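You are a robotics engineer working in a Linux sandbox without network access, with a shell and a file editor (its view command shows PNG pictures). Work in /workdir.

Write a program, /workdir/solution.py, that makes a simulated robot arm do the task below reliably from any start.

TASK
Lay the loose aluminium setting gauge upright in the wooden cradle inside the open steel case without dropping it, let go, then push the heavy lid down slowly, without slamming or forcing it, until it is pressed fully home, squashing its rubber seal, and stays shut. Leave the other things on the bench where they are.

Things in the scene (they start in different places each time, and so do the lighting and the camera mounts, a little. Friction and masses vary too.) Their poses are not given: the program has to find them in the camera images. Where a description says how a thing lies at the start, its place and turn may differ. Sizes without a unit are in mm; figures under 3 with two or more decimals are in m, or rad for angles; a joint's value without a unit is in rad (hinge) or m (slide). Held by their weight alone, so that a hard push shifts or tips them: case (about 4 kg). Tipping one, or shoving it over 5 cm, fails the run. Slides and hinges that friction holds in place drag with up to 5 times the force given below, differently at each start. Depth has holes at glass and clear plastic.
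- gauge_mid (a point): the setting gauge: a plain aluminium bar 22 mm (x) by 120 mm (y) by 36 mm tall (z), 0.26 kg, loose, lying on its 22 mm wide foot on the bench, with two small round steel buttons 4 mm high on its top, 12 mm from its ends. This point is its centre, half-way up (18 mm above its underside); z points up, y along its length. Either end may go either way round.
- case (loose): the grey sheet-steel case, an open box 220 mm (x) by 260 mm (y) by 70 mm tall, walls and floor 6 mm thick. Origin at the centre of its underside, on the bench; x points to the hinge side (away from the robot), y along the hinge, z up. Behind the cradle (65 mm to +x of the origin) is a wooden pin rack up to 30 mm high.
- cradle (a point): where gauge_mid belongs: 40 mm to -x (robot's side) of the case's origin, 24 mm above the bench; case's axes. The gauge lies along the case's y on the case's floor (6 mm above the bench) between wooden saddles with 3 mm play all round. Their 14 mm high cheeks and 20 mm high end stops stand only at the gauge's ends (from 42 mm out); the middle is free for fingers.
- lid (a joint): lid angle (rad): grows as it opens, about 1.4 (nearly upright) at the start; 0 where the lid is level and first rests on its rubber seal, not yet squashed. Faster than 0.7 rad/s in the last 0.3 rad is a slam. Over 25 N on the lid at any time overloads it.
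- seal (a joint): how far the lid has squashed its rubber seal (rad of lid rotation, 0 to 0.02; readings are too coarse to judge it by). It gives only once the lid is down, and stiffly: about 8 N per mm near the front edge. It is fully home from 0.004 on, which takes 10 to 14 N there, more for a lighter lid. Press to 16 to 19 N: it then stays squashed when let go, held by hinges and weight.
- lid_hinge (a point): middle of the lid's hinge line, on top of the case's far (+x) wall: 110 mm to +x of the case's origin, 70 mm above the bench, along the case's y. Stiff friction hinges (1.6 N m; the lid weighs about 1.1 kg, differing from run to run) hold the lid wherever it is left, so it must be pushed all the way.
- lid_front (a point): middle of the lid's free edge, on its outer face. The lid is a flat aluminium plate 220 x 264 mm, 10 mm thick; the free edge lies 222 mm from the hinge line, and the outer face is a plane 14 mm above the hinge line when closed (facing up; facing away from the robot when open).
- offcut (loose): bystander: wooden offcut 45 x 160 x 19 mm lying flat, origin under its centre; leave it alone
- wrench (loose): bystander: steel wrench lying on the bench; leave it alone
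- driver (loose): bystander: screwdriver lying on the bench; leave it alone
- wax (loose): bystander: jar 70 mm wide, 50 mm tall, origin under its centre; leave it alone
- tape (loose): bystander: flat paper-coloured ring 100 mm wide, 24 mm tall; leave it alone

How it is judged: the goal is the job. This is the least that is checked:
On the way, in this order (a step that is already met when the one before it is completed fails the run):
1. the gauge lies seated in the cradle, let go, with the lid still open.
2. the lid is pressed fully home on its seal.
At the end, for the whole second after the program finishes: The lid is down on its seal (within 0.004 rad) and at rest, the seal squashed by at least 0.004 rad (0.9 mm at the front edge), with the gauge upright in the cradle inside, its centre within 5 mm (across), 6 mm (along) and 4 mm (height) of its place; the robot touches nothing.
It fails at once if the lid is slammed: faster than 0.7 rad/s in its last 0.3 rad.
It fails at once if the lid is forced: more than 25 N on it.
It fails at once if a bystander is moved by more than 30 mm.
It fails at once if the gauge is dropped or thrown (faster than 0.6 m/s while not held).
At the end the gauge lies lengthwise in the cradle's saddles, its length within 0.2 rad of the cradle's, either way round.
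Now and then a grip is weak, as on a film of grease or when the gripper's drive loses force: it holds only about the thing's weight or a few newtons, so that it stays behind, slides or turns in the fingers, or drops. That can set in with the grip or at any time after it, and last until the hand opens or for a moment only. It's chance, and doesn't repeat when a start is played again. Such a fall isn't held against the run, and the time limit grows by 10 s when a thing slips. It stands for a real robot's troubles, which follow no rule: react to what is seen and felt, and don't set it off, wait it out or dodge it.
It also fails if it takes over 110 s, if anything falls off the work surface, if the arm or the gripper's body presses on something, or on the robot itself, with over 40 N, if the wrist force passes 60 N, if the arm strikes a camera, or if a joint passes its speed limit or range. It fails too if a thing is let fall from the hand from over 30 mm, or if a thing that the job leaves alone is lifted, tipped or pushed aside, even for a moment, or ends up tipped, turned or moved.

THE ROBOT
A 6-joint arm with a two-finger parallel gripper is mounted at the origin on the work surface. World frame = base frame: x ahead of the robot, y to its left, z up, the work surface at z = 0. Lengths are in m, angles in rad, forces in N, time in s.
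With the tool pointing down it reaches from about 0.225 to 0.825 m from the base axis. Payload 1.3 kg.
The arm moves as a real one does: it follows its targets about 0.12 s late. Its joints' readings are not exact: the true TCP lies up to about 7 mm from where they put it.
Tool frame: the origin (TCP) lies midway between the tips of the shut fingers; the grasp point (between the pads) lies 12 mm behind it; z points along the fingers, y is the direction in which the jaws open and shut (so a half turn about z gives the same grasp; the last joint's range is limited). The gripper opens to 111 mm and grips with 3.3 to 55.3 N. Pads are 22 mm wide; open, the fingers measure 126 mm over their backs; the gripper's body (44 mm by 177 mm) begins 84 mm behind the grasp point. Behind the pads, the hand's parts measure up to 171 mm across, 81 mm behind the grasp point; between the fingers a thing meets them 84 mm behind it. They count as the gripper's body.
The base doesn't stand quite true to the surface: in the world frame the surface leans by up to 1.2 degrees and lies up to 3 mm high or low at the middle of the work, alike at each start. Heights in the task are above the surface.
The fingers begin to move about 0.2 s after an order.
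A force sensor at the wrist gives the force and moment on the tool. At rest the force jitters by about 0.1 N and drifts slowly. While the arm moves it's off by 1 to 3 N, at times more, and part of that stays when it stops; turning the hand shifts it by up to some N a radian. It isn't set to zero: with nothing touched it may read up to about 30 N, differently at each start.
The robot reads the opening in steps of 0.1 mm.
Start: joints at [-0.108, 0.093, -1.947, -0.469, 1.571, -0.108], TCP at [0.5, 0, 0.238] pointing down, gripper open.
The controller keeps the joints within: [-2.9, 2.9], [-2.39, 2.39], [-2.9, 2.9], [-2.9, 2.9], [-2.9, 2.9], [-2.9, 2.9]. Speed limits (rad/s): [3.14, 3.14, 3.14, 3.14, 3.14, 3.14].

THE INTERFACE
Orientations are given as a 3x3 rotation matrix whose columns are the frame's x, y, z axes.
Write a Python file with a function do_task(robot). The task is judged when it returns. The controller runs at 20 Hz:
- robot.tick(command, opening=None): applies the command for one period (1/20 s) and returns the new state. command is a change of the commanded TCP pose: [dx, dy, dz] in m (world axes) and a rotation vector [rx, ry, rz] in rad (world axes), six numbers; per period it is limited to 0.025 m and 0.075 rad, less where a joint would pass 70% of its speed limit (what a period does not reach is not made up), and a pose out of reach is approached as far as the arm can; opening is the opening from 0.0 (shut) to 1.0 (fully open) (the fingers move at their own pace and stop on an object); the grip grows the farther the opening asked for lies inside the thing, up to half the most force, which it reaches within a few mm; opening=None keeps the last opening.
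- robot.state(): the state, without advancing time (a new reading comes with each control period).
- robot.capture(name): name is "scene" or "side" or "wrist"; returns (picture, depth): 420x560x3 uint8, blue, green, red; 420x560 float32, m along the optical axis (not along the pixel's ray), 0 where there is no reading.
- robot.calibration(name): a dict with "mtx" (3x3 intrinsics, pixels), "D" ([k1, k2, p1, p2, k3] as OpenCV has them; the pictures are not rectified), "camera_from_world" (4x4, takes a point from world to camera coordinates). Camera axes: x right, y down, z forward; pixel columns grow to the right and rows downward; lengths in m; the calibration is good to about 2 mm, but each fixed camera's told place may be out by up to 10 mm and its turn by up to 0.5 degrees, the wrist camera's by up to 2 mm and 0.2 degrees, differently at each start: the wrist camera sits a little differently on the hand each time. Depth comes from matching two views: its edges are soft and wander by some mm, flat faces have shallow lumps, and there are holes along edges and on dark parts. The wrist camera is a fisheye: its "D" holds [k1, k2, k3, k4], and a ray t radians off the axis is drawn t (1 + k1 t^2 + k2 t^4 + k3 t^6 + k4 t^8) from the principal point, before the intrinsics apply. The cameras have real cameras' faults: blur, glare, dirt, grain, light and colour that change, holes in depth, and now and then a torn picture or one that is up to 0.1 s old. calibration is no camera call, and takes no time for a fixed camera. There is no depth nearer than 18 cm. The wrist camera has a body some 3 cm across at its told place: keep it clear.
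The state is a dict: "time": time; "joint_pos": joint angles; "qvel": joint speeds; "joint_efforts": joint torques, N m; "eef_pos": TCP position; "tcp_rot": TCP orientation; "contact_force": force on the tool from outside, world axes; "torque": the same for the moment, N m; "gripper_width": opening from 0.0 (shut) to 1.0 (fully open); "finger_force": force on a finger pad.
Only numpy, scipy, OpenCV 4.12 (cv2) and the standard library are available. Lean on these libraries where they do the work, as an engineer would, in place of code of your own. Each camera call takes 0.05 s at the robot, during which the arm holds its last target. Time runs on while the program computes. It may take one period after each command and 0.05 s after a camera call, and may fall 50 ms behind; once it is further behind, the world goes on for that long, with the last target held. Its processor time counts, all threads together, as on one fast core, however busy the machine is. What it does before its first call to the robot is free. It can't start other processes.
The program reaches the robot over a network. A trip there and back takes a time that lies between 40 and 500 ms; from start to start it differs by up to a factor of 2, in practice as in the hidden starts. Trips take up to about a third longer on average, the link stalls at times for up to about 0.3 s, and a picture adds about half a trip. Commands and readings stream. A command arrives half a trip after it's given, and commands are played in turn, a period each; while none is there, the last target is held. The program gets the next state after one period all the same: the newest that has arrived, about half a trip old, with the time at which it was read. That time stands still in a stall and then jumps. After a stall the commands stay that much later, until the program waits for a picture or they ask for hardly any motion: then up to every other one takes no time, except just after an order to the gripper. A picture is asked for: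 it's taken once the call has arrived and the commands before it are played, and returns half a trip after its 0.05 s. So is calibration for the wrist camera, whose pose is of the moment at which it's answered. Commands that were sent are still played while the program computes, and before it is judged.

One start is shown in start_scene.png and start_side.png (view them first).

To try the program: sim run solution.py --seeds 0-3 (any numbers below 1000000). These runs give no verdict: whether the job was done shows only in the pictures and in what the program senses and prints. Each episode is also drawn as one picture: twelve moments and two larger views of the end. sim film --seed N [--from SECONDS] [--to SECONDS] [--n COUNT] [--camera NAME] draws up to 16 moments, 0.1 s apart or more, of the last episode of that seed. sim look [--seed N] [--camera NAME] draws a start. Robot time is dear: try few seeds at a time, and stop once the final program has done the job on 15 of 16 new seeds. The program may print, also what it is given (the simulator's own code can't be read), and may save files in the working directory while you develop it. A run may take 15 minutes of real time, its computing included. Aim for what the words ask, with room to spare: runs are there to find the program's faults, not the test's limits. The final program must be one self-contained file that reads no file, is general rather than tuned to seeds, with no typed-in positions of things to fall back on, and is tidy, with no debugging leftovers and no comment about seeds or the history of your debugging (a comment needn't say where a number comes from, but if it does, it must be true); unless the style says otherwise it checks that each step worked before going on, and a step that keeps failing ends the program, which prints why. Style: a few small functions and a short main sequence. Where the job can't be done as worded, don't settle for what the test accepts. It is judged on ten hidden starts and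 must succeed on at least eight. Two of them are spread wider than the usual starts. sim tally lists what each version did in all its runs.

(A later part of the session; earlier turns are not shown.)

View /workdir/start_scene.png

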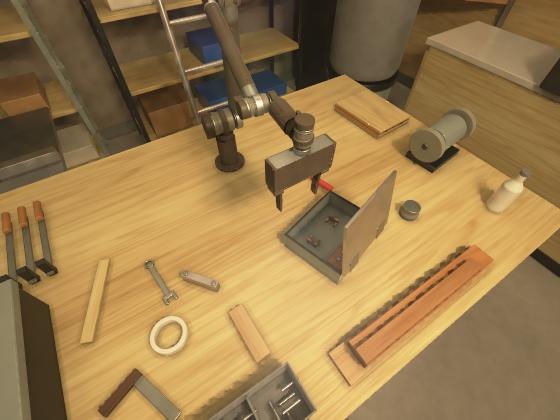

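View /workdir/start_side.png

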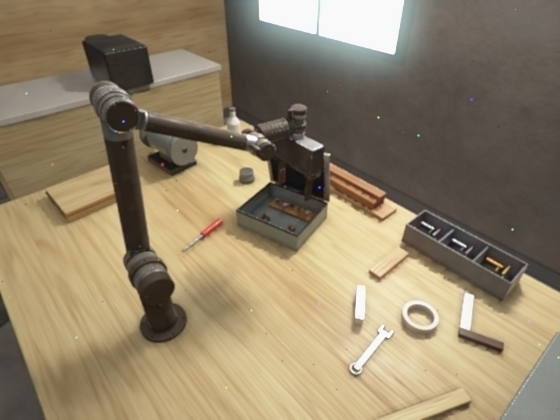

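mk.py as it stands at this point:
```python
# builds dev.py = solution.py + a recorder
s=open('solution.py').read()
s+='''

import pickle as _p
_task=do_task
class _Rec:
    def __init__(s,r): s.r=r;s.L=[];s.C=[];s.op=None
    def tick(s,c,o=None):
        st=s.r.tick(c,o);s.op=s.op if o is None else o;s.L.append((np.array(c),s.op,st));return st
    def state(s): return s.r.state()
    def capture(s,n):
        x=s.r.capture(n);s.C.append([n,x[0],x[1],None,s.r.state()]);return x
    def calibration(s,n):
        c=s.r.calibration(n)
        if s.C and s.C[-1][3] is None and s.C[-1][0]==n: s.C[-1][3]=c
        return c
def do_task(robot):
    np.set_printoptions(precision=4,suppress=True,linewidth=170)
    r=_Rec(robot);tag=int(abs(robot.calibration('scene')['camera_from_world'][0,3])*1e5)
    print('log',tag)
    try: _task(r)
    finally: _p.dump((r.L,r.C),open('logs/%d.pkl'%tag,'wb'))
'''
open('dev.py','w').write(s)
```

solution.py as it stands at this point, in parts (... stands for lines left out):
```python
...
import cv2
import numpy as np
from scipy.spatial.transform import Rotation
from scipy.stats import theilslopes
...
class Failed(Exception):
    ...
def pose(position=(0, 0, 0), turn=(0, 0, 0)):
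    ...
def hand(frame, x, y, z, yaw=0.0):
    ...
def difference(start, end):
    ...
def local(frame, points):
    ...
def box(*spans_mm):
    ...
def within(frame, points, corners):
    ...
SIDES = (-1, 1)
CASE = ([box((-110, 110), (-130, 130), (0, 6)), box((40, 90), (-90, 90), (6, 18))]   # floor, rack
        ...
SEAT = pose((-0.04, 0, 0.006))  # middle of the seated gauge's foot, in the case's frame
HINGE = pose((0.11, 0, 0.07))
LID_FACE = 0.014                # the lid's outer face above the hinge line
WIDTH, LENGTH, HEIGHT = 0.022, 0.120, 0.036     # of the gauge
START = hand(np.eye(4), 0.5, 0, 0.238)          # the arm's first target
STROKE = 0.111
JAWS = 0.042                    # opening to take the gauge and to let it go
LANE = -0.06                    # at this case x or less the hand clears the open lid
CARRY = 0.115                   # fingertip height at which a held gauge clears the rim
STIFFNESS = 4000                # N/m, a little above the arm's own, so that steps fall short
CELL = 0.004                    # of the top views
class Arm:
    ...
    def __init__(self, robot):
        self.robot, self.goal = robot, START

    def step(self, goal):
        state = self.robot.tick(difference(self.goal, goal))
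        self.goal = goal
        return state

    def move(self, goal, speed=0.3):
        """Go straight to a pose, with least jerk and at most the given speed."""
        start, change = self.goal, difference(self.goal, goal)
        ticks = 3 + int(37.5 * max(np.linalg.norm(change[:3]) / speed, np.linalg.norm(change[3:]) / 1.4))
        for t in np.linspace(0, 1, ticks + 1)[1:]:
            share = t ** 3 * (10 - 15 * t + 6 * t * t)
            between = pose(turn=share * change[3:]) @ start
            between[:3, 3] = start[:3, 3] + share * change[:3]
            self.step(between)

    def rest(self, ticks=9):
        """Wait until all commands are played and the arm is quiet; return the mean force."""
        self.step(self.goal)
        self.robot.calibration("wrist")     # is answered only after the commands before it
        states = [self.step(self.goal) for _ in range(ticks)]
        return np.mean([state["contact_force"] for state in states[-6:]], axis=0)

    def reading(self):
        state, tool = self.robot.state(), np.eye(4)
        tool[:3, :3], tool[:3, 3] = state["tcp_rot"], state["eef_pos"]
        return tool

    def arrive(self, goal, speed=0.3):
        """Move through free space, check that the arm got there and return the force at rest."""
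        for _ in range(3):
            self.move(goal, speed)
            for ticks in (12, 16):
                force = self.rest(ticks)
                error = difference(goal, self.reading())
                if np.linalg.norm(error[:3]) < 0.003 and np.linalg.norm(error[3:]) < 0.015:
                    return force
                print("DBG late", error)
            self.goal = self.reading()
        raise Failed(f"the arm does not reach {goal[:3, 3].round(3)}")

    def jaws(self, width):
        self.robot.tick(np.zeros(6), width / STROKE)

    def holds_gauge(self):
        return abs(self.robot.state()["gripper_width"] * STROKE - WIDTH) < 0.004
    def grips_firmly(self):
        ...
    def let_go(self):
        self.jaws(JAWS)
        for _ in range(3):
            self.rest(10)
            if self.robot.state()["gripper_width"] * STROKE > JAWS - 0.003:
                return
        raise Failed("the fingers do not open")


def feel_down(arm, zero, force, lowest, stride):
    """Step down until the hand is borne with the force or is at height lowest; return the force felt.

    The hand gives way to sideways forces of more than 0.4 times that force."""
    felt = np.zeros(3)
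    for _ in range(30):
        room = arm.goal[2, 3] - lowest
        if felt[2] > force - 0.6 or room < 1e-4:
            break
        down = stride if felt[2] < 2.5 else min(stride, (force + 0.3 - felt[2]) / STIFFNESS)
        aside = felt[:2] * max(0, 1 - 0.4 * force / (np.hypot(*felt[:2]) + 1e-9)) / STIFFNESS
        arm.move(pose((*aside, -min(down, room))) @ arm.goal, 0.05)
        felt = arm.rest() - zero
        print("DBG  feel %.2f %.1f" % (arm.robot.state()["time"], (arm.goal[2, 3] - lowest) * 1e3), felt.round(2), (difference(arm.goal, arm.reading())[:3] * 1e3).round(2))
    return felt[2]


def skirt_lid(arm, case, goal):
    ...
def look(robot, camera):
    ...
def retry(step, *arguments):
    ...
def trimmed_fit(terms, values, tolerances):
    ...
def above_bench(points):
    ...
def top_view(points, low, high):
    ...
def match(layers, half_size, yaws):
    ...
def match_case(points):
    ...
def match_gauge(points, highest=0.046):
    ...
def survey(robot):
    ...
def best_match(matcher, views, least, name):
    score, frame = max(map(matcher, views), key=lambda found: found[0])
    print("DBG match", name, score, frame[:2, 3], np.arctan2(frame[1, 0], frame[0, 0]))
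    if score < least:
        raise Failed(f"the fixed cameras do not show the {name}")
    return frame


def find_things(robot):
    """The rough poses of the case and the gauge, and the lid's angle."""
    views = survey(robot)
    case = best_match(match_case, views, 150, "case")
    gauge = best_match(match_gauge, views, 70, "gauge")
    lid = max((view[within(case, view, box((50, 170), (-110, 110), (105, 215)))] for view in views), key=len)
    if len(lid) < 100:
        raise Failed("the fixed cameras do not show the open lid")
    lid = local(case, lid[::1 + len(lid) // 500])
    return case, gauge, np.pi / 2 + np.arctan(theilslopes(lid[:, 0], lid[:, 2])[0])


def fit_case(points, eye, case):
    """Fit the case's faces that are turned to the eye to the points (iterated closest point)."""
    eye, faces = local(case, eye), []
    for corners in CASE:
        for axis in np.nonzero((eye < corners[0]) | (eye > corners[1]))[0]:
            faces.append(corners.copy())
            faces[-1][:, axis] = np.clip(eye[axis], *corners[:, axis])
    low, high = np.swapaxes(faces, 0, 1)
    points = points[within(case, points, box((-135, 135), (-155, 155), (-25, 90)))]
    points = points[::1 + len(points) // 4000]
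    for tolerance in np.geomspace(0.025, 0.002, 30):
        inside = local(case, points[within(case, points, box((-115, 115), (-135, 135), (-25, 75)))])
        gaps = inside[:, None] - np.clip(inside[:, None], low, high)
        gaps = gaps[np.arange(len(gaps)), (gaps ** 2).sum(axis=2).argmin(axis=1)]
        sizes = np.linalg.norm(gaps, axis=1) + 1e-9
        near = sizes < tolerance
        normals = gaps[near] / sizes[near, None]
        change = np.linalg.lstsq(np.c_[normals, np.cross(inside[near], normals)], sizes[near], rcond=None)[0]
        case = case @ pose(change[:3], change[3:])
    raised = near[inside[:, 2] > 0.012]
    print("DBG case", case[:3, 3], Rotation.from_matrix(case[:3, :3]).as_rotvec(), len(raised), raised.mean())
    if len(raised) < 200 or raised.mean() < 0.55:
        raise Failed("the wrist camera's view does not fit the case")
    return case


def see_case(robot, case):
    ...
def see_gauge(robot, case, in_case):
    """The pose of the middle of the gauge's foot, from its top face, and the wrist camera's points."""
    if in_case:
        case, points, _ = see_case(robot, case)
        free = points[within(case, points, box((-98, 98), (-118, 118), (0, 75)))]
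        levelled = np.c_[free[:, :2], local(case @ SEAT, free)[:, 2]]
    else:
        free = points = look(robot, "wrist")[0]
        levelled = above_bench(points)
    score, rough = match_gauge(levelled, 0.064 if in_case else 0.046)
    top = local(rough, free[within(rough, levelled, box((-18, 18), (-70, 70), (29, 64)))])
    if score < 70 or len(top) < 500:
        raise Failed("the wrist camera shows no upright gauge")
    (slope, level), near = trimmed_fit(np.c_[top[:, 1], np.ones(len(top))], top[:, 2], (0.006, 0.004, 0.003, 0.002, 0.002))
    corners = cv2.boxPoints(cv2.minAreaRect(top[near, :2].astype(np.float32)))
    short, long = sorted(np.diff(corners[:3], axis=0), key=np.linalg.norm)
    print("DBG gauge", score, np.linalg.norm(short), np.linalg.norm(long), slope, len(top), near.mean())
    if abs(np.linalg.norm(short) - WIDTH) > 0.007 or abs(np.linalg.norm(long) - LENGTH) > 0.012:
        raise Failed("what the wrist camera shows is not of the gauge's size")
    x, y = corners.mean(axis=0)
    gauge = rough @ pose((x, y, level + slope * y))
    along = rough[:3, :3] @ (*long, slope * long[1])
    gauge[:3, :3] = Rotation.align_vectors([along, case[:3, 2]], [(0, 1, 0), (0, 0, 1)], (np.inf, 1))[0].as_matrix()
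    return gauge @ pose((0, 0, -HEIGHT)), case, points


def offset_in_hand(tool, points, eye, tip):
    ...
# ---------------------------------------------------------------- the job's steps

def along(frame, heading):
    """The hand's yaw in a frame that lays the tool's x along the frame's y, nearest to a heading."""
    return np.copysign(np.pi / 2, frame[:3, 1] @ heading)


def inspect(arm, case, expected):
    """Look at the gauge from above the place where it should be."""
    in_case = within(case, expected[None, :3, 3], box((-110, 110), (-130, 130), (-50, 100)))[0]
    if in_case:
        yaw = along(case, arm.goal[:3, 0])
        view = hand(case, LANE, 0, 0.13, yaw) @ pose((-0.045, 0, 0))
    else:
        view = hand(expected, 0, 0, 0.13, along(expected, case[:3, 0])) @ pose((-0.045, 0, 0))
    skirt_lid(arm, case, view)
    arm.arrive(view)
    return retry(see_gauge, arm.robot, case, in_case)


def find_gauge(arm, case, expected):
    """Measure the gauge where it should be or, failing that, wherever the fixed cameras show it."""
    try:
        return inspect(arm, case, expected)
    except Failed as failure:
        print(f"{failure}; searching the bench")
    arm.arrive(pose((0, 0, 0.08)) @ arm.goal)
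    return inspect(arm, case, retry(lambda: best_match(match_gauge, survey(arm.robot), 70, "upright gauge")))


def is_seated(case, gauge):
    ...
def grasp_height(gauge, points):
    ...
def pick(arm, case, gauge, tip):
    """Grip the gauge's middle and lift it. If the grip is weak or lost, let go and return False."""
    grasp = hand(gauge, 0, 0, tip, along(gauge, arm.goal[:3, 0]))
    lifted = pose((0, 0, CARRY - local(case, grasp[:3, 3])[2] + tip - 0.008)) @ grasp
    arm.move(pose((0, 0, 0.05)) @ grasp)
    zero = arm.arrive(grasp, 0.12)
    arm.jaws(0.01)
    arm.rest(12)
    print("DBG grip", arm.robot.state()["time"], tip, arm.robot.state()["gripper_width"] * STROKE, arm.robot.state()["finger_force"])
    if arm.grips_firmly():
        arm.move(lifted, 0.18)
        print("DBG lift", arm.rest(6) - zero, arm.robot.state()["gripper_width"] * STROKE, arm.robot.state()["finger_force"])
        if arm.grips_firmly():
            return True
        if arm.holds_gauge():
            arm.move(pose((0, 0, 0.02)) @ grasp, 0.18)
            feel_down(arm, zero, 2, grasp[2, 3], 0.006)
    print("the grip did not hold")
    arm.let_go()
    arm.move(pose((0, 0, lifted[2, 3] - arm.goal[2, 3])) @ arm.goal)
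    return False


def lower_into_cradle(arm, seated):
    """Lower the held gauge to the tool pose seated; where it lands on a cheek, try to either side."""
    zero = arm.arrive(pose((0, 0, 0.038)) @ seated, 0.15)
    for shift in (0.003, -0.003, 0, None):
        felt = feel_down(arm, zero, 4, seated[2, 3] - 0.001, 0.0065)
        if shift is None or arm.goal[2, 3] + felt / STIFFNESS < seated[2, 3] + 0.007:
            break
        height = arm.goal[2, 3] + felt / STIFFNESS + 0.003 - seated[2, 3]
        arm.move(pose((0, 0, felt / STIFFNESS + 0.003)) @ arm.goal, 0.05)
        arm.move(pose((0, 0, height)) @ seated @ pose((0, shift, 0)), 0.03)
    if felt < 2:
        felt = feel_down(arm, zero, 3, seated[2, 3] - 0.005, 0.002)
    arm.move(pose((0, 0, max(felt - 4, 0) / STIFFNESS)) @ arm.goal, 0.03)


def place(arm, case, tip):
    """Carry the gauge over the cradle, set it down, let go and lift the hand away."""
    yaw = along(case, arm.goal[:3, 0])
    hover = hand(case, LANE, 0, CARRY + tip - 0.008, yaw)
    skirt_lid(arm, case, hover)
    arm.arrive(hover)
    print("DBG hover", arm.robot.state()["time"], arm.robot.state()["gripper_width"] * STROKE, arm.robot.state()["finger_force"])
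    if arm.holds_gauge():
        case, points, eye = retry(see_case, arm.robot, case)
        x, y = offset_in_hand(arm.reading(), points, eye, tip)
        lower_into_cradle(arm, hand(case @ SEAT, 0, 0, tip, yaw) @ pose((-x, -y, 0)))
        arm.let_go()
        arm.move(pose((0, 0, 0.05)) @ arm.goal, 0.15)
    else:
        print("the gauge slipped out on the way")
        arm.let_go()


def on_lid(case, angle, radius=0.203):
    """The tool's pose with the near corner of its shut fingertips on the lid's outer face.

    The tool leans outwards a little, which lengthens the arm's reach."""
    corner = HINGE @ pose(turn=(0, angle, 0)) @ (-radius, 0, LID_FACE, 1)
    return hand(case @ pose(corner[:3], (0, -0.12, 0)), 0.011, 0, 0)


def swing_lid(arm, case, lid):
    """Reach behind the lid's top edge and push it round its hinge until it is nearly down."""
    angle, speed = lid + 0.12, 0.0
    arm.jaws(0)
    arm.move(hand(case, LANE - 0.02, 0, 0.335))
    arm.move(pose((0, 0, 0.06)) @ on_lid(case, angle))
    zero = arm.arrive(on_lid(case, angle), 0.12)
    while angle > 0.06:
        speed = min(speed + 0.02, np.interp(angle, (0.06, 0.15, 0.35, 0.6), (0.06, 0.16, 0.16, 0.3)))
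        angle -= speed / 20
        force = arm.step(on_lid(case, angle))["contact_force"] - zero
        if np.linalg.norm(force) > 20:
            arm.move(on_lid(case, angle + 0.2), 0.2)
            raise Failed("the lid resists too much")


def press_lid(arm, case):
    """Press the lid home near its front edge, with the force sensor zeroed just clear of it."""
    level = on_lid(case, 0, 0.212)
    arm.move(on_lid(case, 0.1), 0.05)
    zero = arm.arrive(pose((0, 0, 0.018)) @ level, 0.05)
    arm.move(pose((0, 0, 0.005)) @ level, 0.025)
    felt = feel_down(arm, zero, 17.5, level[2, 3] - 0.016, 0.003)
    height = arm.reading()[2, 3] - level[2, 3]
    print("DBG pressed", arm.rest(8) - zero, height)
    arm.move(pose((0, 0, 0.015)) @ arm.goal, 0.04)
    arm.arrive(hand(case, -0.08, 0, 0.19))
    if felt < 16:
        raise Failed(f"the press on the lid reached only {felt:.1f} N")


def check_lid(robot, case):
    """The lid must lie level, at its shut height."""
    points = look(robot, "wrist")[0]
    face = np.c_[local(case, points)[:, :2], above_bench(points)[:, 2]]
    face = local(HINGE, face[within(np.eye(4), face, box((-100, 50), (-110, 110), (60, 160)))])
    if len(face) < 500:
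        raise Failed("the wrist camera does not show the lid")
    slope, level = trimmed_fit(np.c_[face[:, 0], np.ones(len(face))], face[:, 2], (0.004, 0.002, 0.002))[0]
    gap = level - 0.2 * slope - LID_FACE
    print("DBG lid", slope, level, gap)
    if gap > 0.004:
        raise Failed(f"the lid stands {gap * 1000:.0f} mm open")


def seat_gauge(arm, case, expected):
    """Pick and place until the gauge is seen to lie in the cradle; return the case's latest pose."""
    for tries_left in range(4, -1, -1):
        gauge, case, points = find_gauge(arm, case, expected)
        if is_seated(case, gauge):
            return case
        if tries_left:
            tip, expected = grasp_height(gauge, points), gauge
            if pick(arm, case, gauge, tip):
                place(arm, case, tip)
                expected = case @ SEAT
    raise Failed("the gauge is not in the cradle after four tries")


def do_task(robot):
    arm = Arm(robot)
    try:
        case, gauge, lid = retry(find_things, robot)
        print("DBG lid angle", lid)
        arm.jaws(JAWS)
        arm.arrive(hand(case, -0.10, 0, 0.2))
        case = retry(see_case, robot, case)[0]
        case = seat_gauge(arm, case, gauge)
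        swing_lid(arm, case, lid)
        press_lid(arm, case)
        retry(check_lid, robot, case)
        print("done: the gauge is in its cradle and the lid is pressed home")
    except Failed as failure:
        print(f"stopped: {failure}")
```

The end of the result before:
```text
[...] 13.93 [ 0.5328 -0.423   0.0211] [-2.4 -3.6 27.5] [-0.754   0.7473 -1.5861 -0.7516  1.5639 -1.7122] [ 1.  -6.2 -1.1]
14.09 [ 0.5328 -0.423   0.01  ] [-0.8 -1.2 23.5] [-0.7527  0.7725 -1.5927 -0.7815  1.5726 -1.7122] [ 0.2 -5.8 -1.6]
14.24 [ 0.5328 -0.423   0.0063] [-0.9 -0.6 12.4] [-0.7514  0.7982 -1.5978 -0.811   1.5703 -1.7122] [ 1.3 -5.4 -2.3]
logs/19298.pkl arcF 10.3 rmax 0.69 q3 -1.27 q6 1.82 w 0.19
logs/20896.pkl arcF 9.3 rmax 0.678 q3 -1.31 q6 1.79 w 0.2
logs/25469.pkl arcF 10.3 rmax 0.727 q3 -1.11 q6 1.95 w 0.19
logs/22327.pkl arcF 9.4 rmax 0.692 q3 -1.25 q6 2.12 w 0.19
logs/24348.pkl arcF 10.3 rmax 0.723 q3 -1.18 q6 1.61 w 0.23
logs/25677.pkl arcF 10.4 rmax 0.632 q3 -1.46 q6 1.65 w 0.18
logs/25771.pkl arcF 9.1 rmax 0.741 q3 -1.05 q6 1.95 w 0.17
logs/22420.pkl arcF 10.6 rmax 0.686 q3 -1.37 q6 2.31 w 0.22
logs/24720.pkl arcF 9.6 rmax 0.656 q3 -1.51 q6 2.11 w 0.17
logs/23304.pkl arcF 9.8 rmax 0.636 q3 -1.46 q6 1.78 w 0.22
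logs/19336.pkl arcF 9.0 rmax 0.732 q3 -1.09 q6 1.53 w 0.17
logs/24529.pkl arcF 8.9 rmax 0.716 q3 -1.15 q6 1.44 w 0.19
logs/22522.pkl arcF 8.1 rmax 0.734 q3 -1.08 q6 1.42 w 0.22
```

```bash
cd /workdir; python3 - <<'E'
s=open('solution.py').read()
def rep(a,b):
    global s
    assert s.count(a)==1,a
    s=s.replace(a,b)
def between(a,b,new):
    global s
    i=s.index(a);j=s.index(b,i);s=s[:i]+new+s[j:]
between("    def move(self","    def reading(",'''    def move(self, goal, speed=0.3):
        """Go straight to a pose, with least jerk and at most the given speed."""
        start, change = self.goal, difference(self.goal, goal)
        length, angle = np.linalg.norm(change[:3]), np.linalg.norm(change[3:])
        seconds = max(1.875 * length / speed, 1.875 * angle / 1.4, 3 * np.sqrt(length))
        for t in np.linspace(0, 1, 4 + int(20 * seconds))[1:]:
            share = t ** 3 * (10 - 15 * t + 6 * t * t)
            between = pose(turn=share * change[3:]) @ start
            between[:3, 3] = start[:3, 3] + share * change[:3]
            self.step(between)

    def rest(self, seconds=0.4, sway=0.002):
        """Wait until all commands are played and the arm is still; return the mean force."""
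        self.step(self.goal)
        self.robot.calibration("wrist")     # is answered only after the commands before it
        states = [self.step(self.goal)]
        for _ in range(50):
            state = self.step(self.goal)
            if state["time"] > states[-1]["time"]:
                states.append(state)
            moved = np.ptp([s["eef_pos"] for s in states[-6:]], axis=0).max()
            if state["time"] - states[0]["time"] > seconds - 0.02 and moved < sway:
                break
        return np.mean([s["contact_force"] for s in states[-6:]], axis=0)

''')
between("    def arrive(self","    def jaws(",'''    def arrive(self, goal, speed=0.3):
        """Move through free space, check that the arm got there and return the force at rest."""
        for _ in range(3):
            self.move(goal, speed)
            force = self.rest(0.55, 0.0007)
            error = difference(goal, self.reading())
            if np.linalg.norm(error[:3]) > 0.002: print("DBG late", error)
            if np.linalg.norm(error[:3]) < 0.007 and np.linalg.norm(error[3:]) < 0.03:
                return force
            self.goal = self.reading()
        raise Failed(f"the arm does not reach {goal[:3, 3].round(3)}")

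''')
rep("self.rest(10)","self.rest(0.5)")
rep("arm.rest(12)","arm.rest(0.6)")
rep("arm.rest(6) - zero","arm.rest(0.3) - zero")
rep("arm.rest(8) - zero","arm.rest() - zero")
between("def find_things","def fit_case",'''def find_things(robot):
    """The rough poses of the case and the gauge."""
    views = survey(robot)
    return best_match(match_case, views, 150, "case"), best_match(match_gauge, views, 70, "gauge")


def see_lid_angle(robot, case):
    """The open lid's angle, from the fixed camera that sees most of one of its faces."""
    face = max((view[within(case, view, box((30, 170), (-110, 110), (105, 250)))] for view in survey(robot)), key=len)
    if len(face) < 100:
        raise Failed("the fixed cameras do not show the open lid")
    face = local(case, face[::1 + len(face) // 500])
    return np.pi / 2 + np.arctan(theilslopes(face[:, 0], face[:, 2])[0])


''')
rep("def inspect(arm, case, expected):","def inspect(arm, case, expected, height):")
between("    if in_case:\n        yaw","    skirt_lid(arm, case, view)",'''    if in_case:
        view = hand(case, LANE, 0, height, along(case, arm.goal[:3, 0]))
    else:
        view = hand(expected, 0, 0, height, along(expected, case[:3, 0]))
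    view = view @ pose((-0.045, 0, 0))      # back, so that the fingers hide none of it
''')
rep("return inspect(arm, case, expected)","return inspect(arm, case, expected, 0.13)")
rep('''    return inspect(arm, case, retry(lambda: best_match(match_gauge, survey(arm.robot), 70, "upright gauge")))''',
'''    rough = retry(lambda: best_match(match_gauge, survey(arm.robot), 70, "gauge upright"))
    return inspect(arm, case, rough, 0.18)''')
between("def lower_into_cradle","def place(",'''def lower_into_cradle(arm, seated):
    """Lower the held gauge towards the tool pose seated; if it lands on a cheek, try to either side.

    The force allowed is enough to level a gauge that has turned in the fingers."""
    zero = arm.arrive(pose((0, 0, 0.038)) @ seated, 0.15)
    felt = feel_down(arm, zero, 11, seated[2, 3] - 0.001, 0.0065)
    for shift in (0.003, -0.003, 0):
        height = arm.goal[2, 3] + felt / STIFFNESS - seated[2, 3]
        if not 0.007 < height < 0.018:
            break
        arm.move(pose((0, 0, felt / STIFFNESS + 0.004)) @ arm.goal, 0.05)
        arm.move(pose((0, 0, height + 0.004)) @ seated @ pose((0, shift, 0)), 0.03)
        felt = feel_down(arm, zero, 11, seated[2, 3] - 0.001, 0.0065)
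    if felt < 2:
        felt = feel_down(arm, zero, 3, seated[2, 3] - 0.005, 0.002)
    arm.move(pose((0, 0, max(felt - 4, 0) / STIFFNESS)) @ arm.goal, 0.03)


''')
rep('''def swing_lid(arm, case, lid):''','def swing_lid(arm, case):')
rep('''    angle, speed = lid + 0.12, 0.0
    arm.jaws(0)
    arm.move(hand(case, LANE - 0.02, 0, 0.335))
''','''    arm.jaws(0)
    arm.move(hand(case, LANE - 0.02, 0, 0.335))
    angle, speed = retry(see_lid_angle, arm.robot, case) + 0.12, 0.0
    print("DBG lid angle", angle - 0.12)
''')
rep("np.linalg.norm(force) > 20","np.linalg.norm(force) > 22")
rep("feel_down(arm, zero, 17.5,","feel_down(arm, zero, 17.2,")
rep('''    if felt < 16:
        raise Failed(f"the press on the lid reached only {felt:.1f} N")
''','''    return felt
''')
between("def check_lid","def seat_gauge",'''def see_squash(robot, case):
    """The angle by which the shut lid dips below level, against the bench in the same picture."""
    points = look(robot, "wrist")[0]
    face = np.c_[local(case, points)[:, :2], above_bench(points)[:, 2]]
    face = local(HINGE, face[within(np.eye(4), face, box((-100, 50), (-110, 110), (60, 160)))])
    if len(face) < 500:
        raise Failed("the wrist camera does not show the lid")
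    return trimmed_fit(np.c_[face[:, 0], np.ones(len(face))], face[:, 2], (0.004, 0.002, 0.002))[0][0]


def shut_lid(arm, case):
    """Swing the lid down and press it until it is felt and seen to be home."""
    swing_lid(arm, case)
    for _ in range(2):
        force = press_lid(arm, case)
        squash = retry(see_squash, arm.robot, case)
        print(f"pressed with {force:.1f} N; the lid dips {squash:.4f} rad")
        if force > 16 and squash > 0.004:
            return
    raise Failed("the lid does not stay home")


''')
rep('''        case, gauge, lid = retry(find_things, robot)
        print("DBG lid angle", lid)
''','''        case, gauge = retry(find_things, robot)
''')
rep('''        swing_lid(arm, case, lid)
        press_lid(arm, case)
        retry(check_lid, robot, case)
''','''        shut_lid(arm, case)
''')
open('solution.py','w').write(s)
E
python3 mk.py
cat > inj.py <<'E'
import sys
s=open('dev.py').read()
F={
# gauge is left behind at the first lift; then placed 5 mm off across; first press only 4.5 N
'a':'''
_n={'j':0,'o':0,'p':0}
_mv=Arm.move
def _move(self,goal,speed=0.3):
    if speed==0.18 and _n['j']==0:
        _n['j']=1;self.jaws(0.026);self.rest();_mv(self,goal,speed);self.jaws(0.01);self.rest();return
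    _mv(self,goal,speed)
Arm.move=_move
_o=offset_in_hand
def offset_in_hand(*a):
    x,y=_o(*a);_n['o']+=1
    return (x,y+0.005) if _n['o']==1 else (x,y)
_f=feel_down
def feel_down(arm,zero,force,lowest,stride):
    if force>17 and not _n['p']:
        _n['p']=1;return _f(arm,zero,4,lowest,0.0015)
    return _f(arm,zero,force,lowest,stride)
''',
# placed 8 mm off along
'b':'''
_n={'o':0}
_o=offset_in_hand
def offset_in_hand(*a):
    x,y=_o(*a);_n['o']+=1
    return (x+0.008,y) if _n['o']==1 else (x,y)
''',
# dropped early in the carry
'c':'''
_n={'k':0}
_st=Arm.step
def _step(self,goal):
    if _n['k']==0 and self.holds_gauge() and goal[2,3]>0.1: _n['p']=goal[:3,3].copy();_n['k']=1
    if _n['k']==1 and np.linalg.norm(goal[:2,3]-_n['p'][:2])>0.004: _n['k']=2;self.jaws(0.03)
    if _n['k']>=2: _n['k']+=1
    if _n['k']==14: self.jaws(0.01)
    return _st(self,goal)
Arm.step=_step
''',
# held 12 mm lower in the fingers than believed, and turned
'd':'''
_n={'o':0}
_pk=pick
def pick(arm,case,gauge,tip):
    _n['o']+=1
    if _n['o']==1: gauge=gauge@pose((0,0.006,0.012),(0.25,0,0))
    return _pk(arm,case,gauge,tip)
'''}
for k,v in F.items(): open('inj_%s.py'%k,'w').write(s+v)
E
python3 inj.py; for p in a:13 b:14 c:15 d:16; do sim run inj_${p%:*}.py --seeds ${p#*:} | grep -v "DBG case\|DBG match"; done
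```

```text
seed 13: ran (85.73 s, 1.63 s of it while the program computed)
  peaks (forces smoothed over 0.04 s; joint_speed as a share of its limit): {'wrist_N': 19.59, 'joint_speed': 0.45}
  printed:
    log 24165
    DBG gauge 165.0 0.02178051 0.11921955 0.007085554639471583 4846 0.8450268262484524
    DBG seat [ 0.0472 -0.2432 -0.0058] [ 0.8717 -0.4899  0.0027]
    DBG grip 10.1417 0.008 0.021806425485961123 27.58892834186554
    DBG lift [-0.256   0.025   0.0137] 0.010019168466522678 0.0
    the grip did not hold
    DBG gauge 165.0 0.021614611 0.118078254 0.0059444657680670235 4602 0.8359408952629291
    DBG seat [ 0.0472 -0.2434 -0.0059] [ 0.8696 -0.4938  0.0039]
    DBG grip 20.2917 0.008 0.021806425485961123 27.57871985435486
    DBG lift [ 0.1266  0.1136 -2.9164] 0.021806425485961123 27.57467955350876
    DBG hover 26.4833 0.021806425485961123 27.575259804725647
    DBG held -0.0009197698510619023 0.001089821390638901
    DBG  feel 29.85 32.5 [ 0.22  0.24 -0.29] [ 0.53 -0.25  0.84]
    DBG  feel 30.88 26.0 [ 0.17  0.21 -0.08] [ 0.02 -0.15  0.52]
    DBG  feel 31.89 19.5 [0.16 0.15 0.  ] [-0.02 -0.17  0.49]
    DBG  feel 32.92 13.0 [-2.16  0.44  9.51] [ 1.92 -0.48  2.64]
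    DBG  feel 33.78 12.6 [-2.55  0.48 10.9 ] [ 2.23 -0.52  3.08]
    DBG  feel 35.52 12.8 [0.18 0.25 0.01] [-0.05  0.03  0.74]
    DBG  feel 36.53 6.3 [ 0.5   0.38 -0.26] [0.02 0.24 0.52]
    DBG  feel 37.57 0.0 [-1.84  0.48  6.48] [1.12 0.01 1.76]
    DBG gauge 165.0 0.021613343 0.11924273 -0.01208906905829725 4864 0.84375
    DBG seat [0.003  0.0009 0.    ] [-0.0006  1.     -0.0005]
    DBG lid angle 1.3701764513252783
    DBG  feel 58.60 19.5 [-1.52  0.23  2.04] [ 0.14 -0.05  0.61]
    DBG  feel 59.52 18.0 [-1.28  0.21  1.96] [-0.04 -0.05  0.44]
    DBG  feel 60.42 16.5 [-1.73  0.35  1.98] [-0.13 -0.    0.39]
    DBG  feel 61.35 15.0 [-1.13  0.24  1.96] [ 0.18 -0.24  0.65]
    DBG  feel 62.26 13.5 [-2.81  0.08  5.06] [ 0.17 -0.13  0.76]
    DBG pressed [-3.1044  0.0311  5.7719] -0.0017354176275354988
    pressed with 5.1 N; the lid dips 0.0029 rad
    DBG  feel 73.07 18.0 [-0.05  0.26 -0.06] [ 0.01 -0.02  0.52]
    DBG  feel 74.04 15.0 [-0.22  0.11 -0.15] [ 0.   -0.02  0.51]
    DBG  feel 75.02 12.0 [-4.91  0.35  7.51] [0.32 0.04 1.71]
    DBG  feel 75.95 9.5 [-10.03   0.78  14.21] [0.35 0.12 2.79]
    DBG  feel 76.87 8.7 [-9.57  0.89 14.82] [1.13 0.05 3.51]
    DBG  feel 77.74 8.0 [-9.09  1.07 15.08] [ 1.78 -0.03  4.08]
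    DBG  feel 78.61 7.4 [-8.73  1.   15.61] [ 2.32 -0.1   4.59]
    DBG  feel 79.47 6.9 [-7.51  0.85 14.31] [ 2.73 -0.17  5.1 ]
    DBG  feel 80.38 6.1 [-9.69  0.96 17.87] [ 2.94 -0.15  5.4 ]
    DBG pressed [-9.7647  0.9556 17.7895] -0.004456012574828402
    pressed with 17.9 N; the lid dips 0.0130 rad
    done: the gauge is in its cradle and the lid is pressed home
seed 13 drawn, picture: /workdir/pics/film_20_13.png
1 run
seed 14: ran (90.57 s, 2.04 s of it while the program computed)
  peaks (forces smoothed over 0.04 s; joint_speed as a share of its limit): {'wrist_N': 23.55, 'joint_speed': 0.47}
  printed:
    log 24176
    DBG gauge 164.0 0.021672599 0.118639395 -0.009226915968022567 4563 0.8299364453210607
    DBG seat [ 0.0856 -0.3564 -0.0053] [ 0.23    0.9731 -0.0099]
    DBG grip 12.8 0.008 0.021806425485961123 27.635798156261444
    DBG lift [-0.1051  0.1431 -3.18  ] 0.021806425485961123 27.635918855667114
    DBG hover 18.9083 0.021806425485961123 27.635059654712677
    DBG held 0.00045931472568771364 0.0006069064114001266
    DBG  feel 22.30 32.5 [ 0.04 -0.23 -0.08] [ 0.08 -0.1   0.53]
    DBG  feel 23.32 26.0 [-0.12 -0.09  0.08] [ 0.02 -0.07  0.5 ]
    DBG  feel 24.33 19.5 [-0.26 -0.76  5.21] [ 1.65 -1.13  1.72]
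    DBG  feel 25.24 18.0 [ 1.22 -0.06  7.07] [0.28 0.11 0.72]
    DBG  feel 26.12 16.9 [0.39 0.77 6.75] [-0.55  0.69  0.22]
    DBG  feel 27.03 15.8 [-0.62  1.38  7.09] [-0.37  1.03  0.4 ]
    DBG  feel 27.90 14.7 [-0.7   1.6   6.84] [0.08 0.39 0.49]
    DBG  feel 28.81 13.6 [-0.7   2.18  7.89] [0.11 0.13 0.63]
    DBG  feel 29.67 12.8 [-0.18  2.02  7.43] [-0.14 -0.04  0.39]
    DBG  feel 30.54 11.8 [-0.64  2.21  7.43] [0.11 0.07 0.56]
    DBG  feel 31.42 10.8 [-0.96  2.21  9.39] [0.16 0.1  0.79]
    DBG  feel 32.29 10.4 [-1.13  2.31 10.46] [0.62 0.15 1.23]
    DBG  feel 33.96 10.5 [-4.47  0.02  5.27] [ 0.1  -1.12  1.26]
    DBG  feel 34.97 8.9 [-11.84  -1.4   17.09] [ 0.53 -1.11  2.59]
    DBG  feel 36.93 10.7 [-0.11  0.02  0.74] [0.63 0.39 1.26]
    DBG  feel 37.95 4.2 [-7.76 -0.15 25.79] [5.95 1.43 7.15]
    DBG  feel 39.77 8.2 [-2.15  0.45 10.72] [2.37 0.23 3.39]
    DBG gauge 164.0 0.021933915 0.116855964 -0.16370628593544206 5376 0.8028273809523809
    DBG seat [ 0.003  -0.012   0.0105] [ 0.0024 -0.984   0.1784]
    DBG grip 47.775 0.008 0.02192429805615551 27.462905645370483
    DBG lift [ 0.0262  0.2009 -3.0793] 0.02192429805615551 27.46477961540222
    DBG hover 50.8167 0.02192429805615551 27.464105486869812
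    DBG held 0.0009828506691386893 0.0003336873424407069
    DBG  feel 54.13 32.5 [ 0.11  0.28 -0.27] [0.   0.11 0.52]
    DBG  feel 55.14 26.0 [ 0.33  0.12 -0.07] [0.01 0.12 0.54]
    DBG  feel 56.17 19.5 [ 0.13  0.28 -0.21] [-0.03  0.1   0.51]
    DBG  feel 57.18 13.0 [-0.05  0.18  0.12] [-0.    0.12  0.52]
    DBG  feel 58.20 6.5 [-0.07  0.2   0.14] [-0.04  0.09  0.49]
    DBG  feel 59.21 0.0 [-0.6  -0.26  5.06] [ 1.04 -0.15  1.38]
    DBG gauge 164.0 0.021989945 0.11939516 0.01802779590596541 4935 0.8174265450861196
    DBG seat [ 0.0019  0.0002 -0.0002] [ 0.0143 -0.9999 -0.0015]
    DBG lid angle 1.43826557105068
    DBG  feel 80.48 18.0 [-1.2  -0.44  1.95] [0.1  0.01 0.51]
    DBG  feel 81.46 15.0 [-1.28 -0.38  2.22] [0.04 0.03 0.53]
    DBG  feel 82.42 12.0 [-6.5  -1.33 10.22] [0.05 0.01 1.3 ]
    DBG  feel 83.34 10.2 [-10.07  -1.69  15.75] [ 0.09 -0.02  1.97]
    DBG  feel 84.22 9.7 [-7.38 -1.16 13.02] [0.82 0.15 2.5 ]
    DBG  feel 85.32 8.6 [-10.9   -1.85  18.54] [1.01 0.15 2.97]
    DBG pressed [-10.9059  -1.843   18.5213] -0.0044035023610828755
    pressed with 18.5 N; the lid dips 0.0127 rad
    done: the gauge is in its cradle and the lid is pressed home
seed 14 drawn, picture: /workdir/pics/film_21_14.png
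1 run
seed 15: ran (86.33 s, 3.96 s of it while the program computed)
  peaks (forces smoothed over 0.04 s; joint_speed as a share of its limit): {'wrist_N': 19.69, 'joint_speed': 0.45}
  printed:
    log 25222
    DBG gauge 164.0 0.021544788 0.11900456 0.011657154733357496 4846 0.8483285183656624
    DBG seat [ 0.0428 -0.3267 -0.0036] [ 0.6455 -0.7637  0.0089]
    DBG grip 12.8583 0.008 0.021806425485961123 27.65005499124527
    DBG lift [-0.094   0.5069 -3.1545] 0.021806425485961123 27.64994502067566
    DBG hover 18.8917 0.010019168466522678 0.0
    the gauge slipped out on the way
    the wrist camera shows no upright gauge; looking again
    the wrist camera shows no upright gauge; looking again
    the wrist camera shows no upright gauge; searching the bench
    DBG gauge 165.0 0.021730537 0.11740281 0.012824716638717952 3474 0.8503166378814048
    DBG seat [ 0.0158 -0.2977 -0.0037] [ 0.5504 -0.8348  0.0078]
    DBG grip 35.475 0.008 0.021806425485961123 27.647463977336884
    DBG lift [ 0.0971  0.4229 -3.094 ] 0.021806425485961123 27.647443413734436
    DBG hover 41.0833 0.021806425485961123 27.647523880004883
    DBG held 0.0004388846513413841 -0.0016875662523421486
    DBG  feel 44.73 32.5 [-0.16  0.18 -0.13] [ 0.07 -0.07  0.53]
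    DBG  feel 45.82 26.0 [-0.1   0.17  0.12] [ 0.02 -0.13  0.5 ]
    DBG  feel 46.89 19.5 [-0.15  0.4  -0.31] [ 0.05 -0.1   0.52]
    DBG  feel 47.96 13.0 [-0.1   0.16  0.04] [ 0.02 -0.12  0.49]
    DBG  feel 49.03 6.5 [-0.36  0.01  0.06] [ 0.03 -0.11  0.51]
    DBG  feel 50.11 0.0 [-1.62 -0.08  6.5 ] [ 1.11 -0.09  1.52]
    DBG gauge 167.0 0.021484738 0.11820148 -0.018587525212097986 4840 0.846694214876033
    DBG seat [ 0.0015  0.0019 -0.0001] [ 0.0026 -1.      0.0003]
    DBG lid angle 1.4456223093636553
    DBG  feel 72.13 18.0 [-0.27  0.24  0.33] [ 0.1  -0.12  0.54]
    DBG  feel 73.17 15.0 [-0.41  0.36  0.69] [-0.05 -0.01  0.46]
    DBG  feel 74.19 12.0 [-3.81  0.21  6.08] [0.16 0.26 0.92]
    DBG  feel 75.21 9.1 [-9.37 -0.39 14.4 ] [0.26 0.59 2.01]
    DBG  feel 76.13 8.4 [-9.39 -0.22 15.6 ] [0.89 0.6  2.6 ]
    DBG  feel 77.06 7.9 [-8.88 -0.36 15.65] [1.45 0.59 3.03]
    DBG  feel 77.98 7.4 [-8.46 -0.29 15.96] [1.92 0.61 3.41]
    DBG  feel 78.89 7.0 [-7.93 -0.32 16.37] [2.32 0.59 3.73]
    DBG  feel 79.80 6.8 [-7.14 -0.22 15.13] [2.55 0.56 4.06]
    DBG  feel 80.72 6.2 [-8.82 -0.21 18.31] [2.64 0.66 4.2 ]
    DBG pressed [-8.8291 -0.2098 18.2959] -0.005622924259340911
    pressed with 18.3 N; the lid dips 0.0138 rad
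    done: the gauge is in its cradle and the lid is pressed home
seed 15 drawn, picture: /workdir/pics/film_22_15.png
1 run
seed 16: ran (71.87 s, 1.62 s of it while the program computed)
  peaks (forces smoothed over 0.04 s; joint_speed as a share of its limit): {'wrist_N': 19.82, 'joint_speed': 0.45}
  printed:
    log 26294
    DBG gauge 162.0 0.021663327 0.11846008 0.0025016061092926253 4362 0.8195781751490142
    DBG seat [ 0.0244 -0.3799 -0.0047] [-0.624  -0.7814  0.01  ]
    DBG grip 10.8417 0.008 0.021806425485961123 27.64685422182083
    DBG lift [-0.2986  0.1557 -2.2938] 0.021806425485961123 27.64372855424881
    DBG hover 17.2083 0.021806425485961123 27.643864452838898
    DBG held 0.00719408683924877 -0.0009261195934388462
    DBG  feel 20.42 32.5 [-0.35  0.01  0.35] [ 1.17 -0.13  1.2 ]
    DBG  feel 21.42 26.0 [ 0.13 -0.22  0.27] [ 0.09 -0.07  0.58]
    DBG  feel 22.41 19.5 [-1.    1.66  7.94] [1.29 0.7  1.6 ]
    DBG  feel 23.23 18.7 [0.74 1.65 7.87] [ 0.64 -0.55  1.09]
    DBG  feel 24.07 17.8 [2.07 1.45 7.53] [ 0.53 -0.16  0.88]
    DBG  feel 24.92 16.9 [0.35 1.41 6.87] [-1.07  0.72 -0.39]
    DBG  feel 25.76 15.8 [-1.    3.21  8.19] [-0.65  0.72  0.23]
    DBG  feel 26.59 15.0 [-0.7   3.9   7.94] [-0.41  0.87  0.34]
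    DBG  feel 27.43 14.1 [-0.7   4.62  8.16] [-0.28  1.02  0.36]
    DBG  feel 28.26 13.4 [-0.8   4.84  8.57] [-0.07  1.08  0.54]
    DBG  feel 29.09 12.7 [-0.85  5.06  8.49] [0.12 1.05 0.65]
    DBG  feel 29.93 12.0 [-1.26  5.1   8.89] [0.29 0.97 0.78]
    DBG  feel 30.77 11.4 [-1.89  4.84 10.07] [0.65 0.8  1.2 ]
    DBG  feel 31.59 11.1 [-1.85  4.88  9.61] [0.78 0.6  1.52]
    DBG  feel 32.42 10.6 [-2.17  4.75 11.56] [1.36 0.37 1.93]
    DBG  feel 34.16 11.0 [-4.13  4.82  5.78] [-1.69  1.49  1.75]
    DBG  feel 35.04 9.6 [-9.96  5.5  12.13] [-1.31  1.16  2.96]
    DBG  feel 36.94 10.2 [0.09 5.26 0.97] [1.7  1.08 5.57]
    DBG  feel 37.92 3.7 [-4.91  6.16 11.89] [4.   0.79 8.98]
    DBG gauge 166.0 0.021899613 0.11936041 -0.012221278613413378 4921 0.8140621824832351
    DBG seat [ 0.0027 -0.0034 -0.0001] [ 0.0018 -1.      0.0002]
    DBG lid angle 1.4531767045884667
    DBG  feel 59.71 18.0 [-1.01  0.62  1.85] [0.09 0.36 0.59]
    DBG  feel 60.64 15.0 [-1.02  1.15  1.76] [-0.1   0.09  0.38]
    DBG  feel 61.59 12.0 [-5.12  0.8   7.51] [ 0.14 -0.64  1.34]
    DBG  feel 62.48 9.5 [-10.13   0.77  14.18] [ 0.17 -0.57  2.43]
    DBG  feel 63.36 8.7 [-9.53  0.72 14.74] [ 0.97 -0.63  3.16]
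    DBG  feel 64.19 8.0 [-9.03  0.74 15.15] [ 1.59 -0.68  3.74]
    DBG  feel 65.03 7.4 [-8.67  0.89 15.81] [ 2.13 -0.72  4.23]
    DBG  feel 65.87 7.0 [-7.37  0.88 14.42] [ 2.54 -0.79  4.72]
    DBG  feel 66.71 6.2 [-9.64  0.99 17.73] [ 2.71 -0.78  5.02]
    DBG pressed [-9.6171  0.9179 17.6504] -0.004782277056329748
    pressed with 17.7 N; the lid dips 0.0118 rad
    done: the gauge is in its cradle and the lid is pressed home
seed 16 drawn, picture: /workdir/pics/film_23_16.png
1 run
```

```bash
cd /workdir; python3 - <<'E'
s=open('solution.py').read()
def rep(a,b):
    global s
    assert s.count(a)==1,a
    s=s.replace(a,b)
def between(a,b,new):
    global s
    i=s.index(a);j=s.index(b,i);s=s[:i]+new+s[j:]
rep('''    """Step down until the hand is borne with the force or is at height lowest; return the force felt.

    The hand gives way to sideways forces of more than 0.4 times that force."""
    felt = np.zeros(3)
''','''    """From rest, step down until the hand meets the force or the height lowest; return the force felt.

    The hand gives way to sideways forces of more than 0.4 times that force."""
    felt = arm.robot.state()["contact_force"] - zero
''')
between("def lower_into_cradle","def place(",'''def lower_into_cradle(arm, seated):
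    """Lower the held gauge towards the tool pose seated, until something bears its weight."""
    floor = seated[2, 3] - 0.001
    zero = arm.arrive(pose((0, 0, 0.038)) @ seated, 0.15)
    felt = feel_down(arm, zero, 4, floor, 0.0065)
    for shift in (0.003, -0.003, 0):        # if it stops at the cheeks' height, try to either side
        height = arm.goal[2, 3] + felt / STIFFNESS - seated[2, 3]
        if not 0.009 < height < 0.0175:
            break
        arm.move(pose((0, 0, felt / STIFFNESS + 0.003)) @ arm.goal)
        arm.arrive(pose((0, 0, height + 0.003)) @ seated @ pose((0, shift, 0)))
        felt = feel_down(arm, zero, 4, floor, 0.0035)
    feel_down(arm, zero, 14, floor, 0.003)  # enough to level a gauge that has turned in the fingers
    felt = feel_down(arm, zero, 2.5, floor - 0.004, 0.002)
    arm.move(pose((0, 0, max(felt - 4, 0) / STIFFNESS)) @ arm.goal)


''')
rep('''            arm.move(pose((0, 0, 0.02)) @ grasp, 0.18)
            feel_down(arm, zero, 2, grasp[2, 3], 0.006)''','''            arm.arrive(pose((0, 0, 0.018)) @ grasp, 0.18)
            feel_down(arm, zero, 2.5, grasp[2, 3], 0.006)''')
rep("    arm.move(pose((0, 0, 0.005)) @ level, 0.025)\n","    arm.move(pose((0, 0, 0.003)) @ level, 0.025)\n    arm.rest()\n")
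open('solution.py','w').write(s)
s=open('inj.py').read()
s=s.replace("'''}","""''',
# grip reads weak after the first lift; then 5 mm off across the other way
'e':'''
_n={'g':0,'o':0}
_g=Arm.grips_firmly
def _gf(self):
    _n['g']+=1
    return _g(self) and _n['g']!=2
Arm.grips_firmly=_gf
_o=offset_in_hand
def offset_in_hand(*a):
    x,y=_o(*a);_n['o']+=1
    return (x,y-0.005) if _n['o']==1 else (x,y)
'''}""")
open('inj.py','w').write(s)
E
python3 mk.py; python3 inj.py; for p in e:17 b:18 d:19; do sim run inj_${p%:*}.py --seeds ${p#*:} | grep -v "DBG case\|DBG match"; done
```

```text
seed 17: ran (71.73 s, 1.68 s of it while the program computed)
  peaks (forces smoothed over 0.04 s; joint_speed as a share of its limit): {'wrist_N': 17.62, 'joint_speed': 0.44}
  printed:
    log 22931
    DBG gauge 163.0 0.021762906 0.118941255 0.00788858735637873 4915 0.8388606307222788
    DBG seat [ 0.0094 -0.2451 -0.0053] [-0.8115  0.5843 -0.0045]
    DBG grip 10.0917 0.008 0.021806425485961123 27.632176280021667
    DBG lift [-0.0647 -0.208  -3.1484] 0.021806425485961123 27.630754709243774
    DBG  feel 14.68 12.0 [-0.06 -0.05 -3.08] [0.12 0.22 0.53]
    DBG  feel 15.75 6.0 [-0.12 -0.07 -3.31] [-0.05  0.26  0.43]
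    DBG  feel 16.75 0.0 [ 0.2   0.07 -2.7 ] [0.16 0.17 0.57]
    the grip did not hold
    DBG gauge 162.0 0.02172905 0.11849576 0.008258171091691037 4693 0.845514596207117
    DBG seat [ 0.0099 -0.2449 -0.0055] [-0.8107  0.5854 -0.0041]
    DBG grip 24.2833 0.008 0.021806425485961123 27.631851732730865
    DBG lift [-0.2696 -0.0855 -3.5422] 0.021806425485961123 27.630567848682404
    DBG hover 30.0 0.021806425485961123 27.630469501018524
    DBG held -0.001318916144879577 -0.00010910975889663263
    DBG  feel 33.17 32.5 [ 0.13  0.16 -0.01] [ 0.06 -0.02  0.54]
    DBG  feel 34.14 26.0 [-0.07  0.17  0.09] [ 0.01 -0.02  0.5 ]
    DBG  feel 35.12 19.5 [0.02 0.23 0.1 ] [ 0.04 -0.02  0.52]
    DBG  feel 36.10 13.0 [3.77 0.31 1.1 ] [ 1.86 -0.19  1.47]
    DBG  feel 37.07 6.5 [5.21 0.56 1.31] [ 1.15 -2.35  0.94]
    DBG  feel 38.05 0.0 [-0.03 -2.17  9.88] [ 0.44 -2.43  1.53]
    DBG gauge 164.0 0.021541342 0.1194408 -0.016232449416372214 4871 0.8388421268733319
    DBG seat [-0.003  -0.0011 -0.    ] [ 0.0033 -1.     -0.0002]
    DBG lid angle 1.3900730088276734
    DBG  feel 59.82 16.0 [-0.95  0.64  2.35] [-0.01 -0.05  0.49]
    DBG  feel 60.73 13.0 [-4.49  0.14  6.6 ] [-0.12  0.04  0.74]
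    DBG  feel 61.65 10.3 [-10.38   0.21  14.67] [-0.08  0.15  1.73]
    DBG  feel 62.52 9.6 [-9.54  0.31 14.87] [0.76 0.12 2.39]
    DBG  feel 63.34 8.9 [-9.07  0.19 15.58] [1.4  0.1  2.93]
    DBG  feel 64.17 8.4 [-8.77  0.23 15.96] [1.93 0.09 3.35]
    DBG  feel 65.00 8.0 [-8.21  0.15 16.22] [2.37 0.06 3.69]
    DBG  feel 65.83 7.7 [-8.06  0.07 16.45] [2.72 0.04 3.98]
    DBG  feel 66.65 7.5 [-7.9   0.06 16.7 ] [2.99 0.04 4.19]
    DBG pressed [-7.8965  0.0904 16.7528] -0.004350431379474065
    pressed with 16.7 N; the lid dips 0.0117 rad
    done: the gauge is in its cradle and the lid is pressed home
seed 17 drawn, picture: /workdir/pics/film_24_17.png
1 run
seed 18: ran (77.03 s, 1.93 s of it while the program computed)
  peaks (forces smoothed over 0.04 s; joint_speed as a share of its limit): {'wrist_N': 18.96, 'joint_speed': 0.6}
  printed:
    log 21844
    DBG gauge 165.0 0.022008432 0.11965157 -0.0034032135689878906 4863 0.8307629035574748
    DBG seat [-0.0489 -0.2284 -0.0038] [-0.2932 -0.956   0.0075]
    DBG grip 9.9167 0.008 0.021806425485961123 27.635650634765625
    DBG lift [-0.3692  0.0885 -3.3997] 0.021806425485961123 27.633873224258423
    DBG hover 13.9917 0.021806425485961123 27.634553611278534
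    DBG held -0.0004638726208399391 0.0005288095881088029
    DBG  feel 17.23 32.5 [ 0.06 -0.12 -0.01] [ 1.24 -0.16  1.29]
    DBG  feel 18.22 26.0 [ 0.23 -0.16  0.04] [ 0.04 -0.06  0.54]
    DBG  feel 19.19 19.5 [-0.6  -0.24  6.58] [ 1.42 -0.82  1.91]
    DBG  feel 20.08 17.6 [1.56 0.46 7.18] [0.28 0.55 0.75]
    DBG  feel 20.96 15.8 [0.64 1.74 7.8 ] [-0.4   0.78  0.2 ]
    DBG  feel 21.83 14.2 [0.74 1.65 7.17] [-0.06  1.1   0.36]
    DBG  feel 22.72 12.4 [0.06 2.49 7.71] [0.3  0.18 0.75]
    DBG  feel 23.62 10.8 [-1.12  2.49 10.42] [0.42 0.01 1.34]
    DBG  feel 24.44 9.8 [-1.5   2.1  12.29] [ 1.11 -0.28  2.28]
    DBG  feel 25.27 9.3 [-1.62  2.49 13.6 ] [ 1.47 -0.39  2.77]
    DBG gauge 164.0 0.022190245 0.117852814 0.1683618520537525 5397 0.8136001482304984
    DBG seat [ 0.0014 -0.0114  0.0106] [-0.0013 -0.9839  0.1785]
    DBG grip 33.0583 0.008 0.021806425485961123 27.629916965961456
    DBG lift [ 0.0232 -0.3742 -3.236 ] 0.021806425485961123 27.62971132993698
    DBG hover 36.0333 0.021806425485961123 27.62971132993698
    DBG held 0.0006117190287853597 0.0006082221264945634
    DBG  feel 39.23 32.5 [ 0.52 -0.34  0.08] [ 1.48 -0.13  1.59]
    DBG  feel 40.22 26.0 [ 0.57 -0.4   0.2 ] [ 0.05 -0.03  0.54]
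    DBG  feel 41.19 19.5 [ 0.41 -0.27 -0.18] [-0.03 -0.03  0.49]
    DBG  feel 42.18 13.0 [ 0.32 -0.16  0.15] [-0.   -0.04  0.51]
    DBG  feel 43.16 6.5 [0.2  0.03 0.06] [-0.06 -0.01  0.47]
    DBG  feel 44.14 0.0 [-0.21 -0.06  3.83] [ 0.89 -0.39  1.49]
    DBG gauge 167.0 0.022191966 0.119146414 -0.011370556391303662 4888 0.8402209492635024
    DBG seat [0.0015 0.0007 0.    ] [-0.0043 -1.      0.0003]
    DBG lid angle 1.5005680361145388
    DBG  feel 66.62 16.0 [-2.5   0.61  3.13] [0.05 0.1  0.54]
    DBG  feel 67.61 13.0 [-5.45  0.97  7.12] [-0.01  0.23  1.1 ]
    DBG  feel 68.55 10.4 [-10.15   0.86  13.51] [0.08 0.4  2.4 ]
    DBG  feel 69.43 9.4 [-9.94  0.86 14.38] [0.85 0.32 3.21]
    DBG  feel 70.26 8.6 [-9.41  0.92 14.91] [1.59 0.25 3.92]
    DBG  feel 71.09 8.0 [-8.06  0.79 13.84] [2.18 0.14 4.6 ]
    DBG  feel 71.92 7.1 [-10.12   0.94  16.88] [2.5  0.15 5.04]
    DBG pressed [-10.1298   0.9884  16.8331] -0.0038988270166724487
    pressed with 16.9 N; the lid dips 0.0105 rad
    done: the gauge is in its cradle and the lid is pressed home
seed 18 drawn, picture: /workdir/pics/film_25_18.png
1 run
seed 19: ran (65.18 s, 1.44 s of it while the program computed)
  peaks (forces smoothed over 0.04 s; joint_speed as a share of its limit): {'wrist_N': 18.09, 'joint_speed': 0.45}
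  printed:
    log 23536
    DBG gauge 163.0 0.021823188 0.118683755 0.00417855533345853 4626 0.8413316039775184
    DBG seat [ 0.0609 -0.5373 -0.0012] [ 0.9691  0.2466 -0.0004]
    DBG grip 13.8167 0.008 0.021806425485961123 27.607076168060303
    DBG lift [-0.0623 -0.03   -2.8901] 0.021806425485961123 27.590719163417816
    DBG hover 21.6667 0.021806425485961123 27.590115666389465
    DBG held -0.0043597819632977194 -0.004059759175022441
    DBG  feel 25.02 32.5 [-0.53  0.23  0.17] [1.18 0.15 1.23]
    DBG  feel 26.08 26.0 [-0.14 -0.07 -0.05] [ 0.1  -0.14  0.54]
    DBG  feel 27.11 19.5 [-0.96 -1.19  7.82] [ 1.32 -0.23  1.37]
    DBG  feel 28.04 17.9 [ 0.14 -0.48  6.76] [ 0.39 -2.08  0.13]
    DBG  feel 28.95 16.0 [ 0.89 -1.56  7.34] [ 0.46 -0.18  0.83]
    DBG  feel 29.87 14.2 [ 0.03 -1.33  6.48] [-0.9   0.05 -0.21]
    DBG  feel 30.80 12.3 [-2.46 -2.6   8.59] [-0.43  0.06  0.42]
    DBG  feel 31.73 10.9 [-3.98 -3.15 12.77] [ 0.63 -0.25  1.73]
    DBG  feel 32.60 10.5 [-4.37 -3.37 13.79] [ 0.95 -0.34  2.12]
    DBG gauge 167.0 0.021828609 0.118131526 -0.016385905732590744 4964 0.8186946011281225
    DBG seat [ 0.0024  0.0028 -0.0001] [ 0.0034 -1.      0.0014]
    DBG lid angle 1.4111967697268106
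    DBG  feel 55.21 16.0 [-0.06 -0.21  2.39] [ 0.12 -0.11  0.58]
    DBG  feel 56.17 13.0 [-2.95 -1.33  6.56] [0.13 0.25 1.12]
    DBG  feel 57.16 10.3 [-7.54 -2.42 13.35] [0.25 0.64 2.43]
    DBG  feel 58.02 9.2 [-8.88 -2.53 15.61] [0.52 0.84 3.03]
    DBG  feel 58.89 8.8 [-7.66 -2.27 14.93] [1.03 0.89 3.53]
    DBG  feel 59.77 8.1 [-8.73 -2.46 16.97] [1.33 1.06 3.89]
    DBG pressed [-8.804  -2.3225 16.95  ] -0.003991295343306764
    pressed with 17.0 N; the lid dips 0.0116 rad
    done: the gauge is in its cradle and the lid is pressed home
seed 19 drawn, picture: /workdir/pics/film_26_19.png
1 run
```

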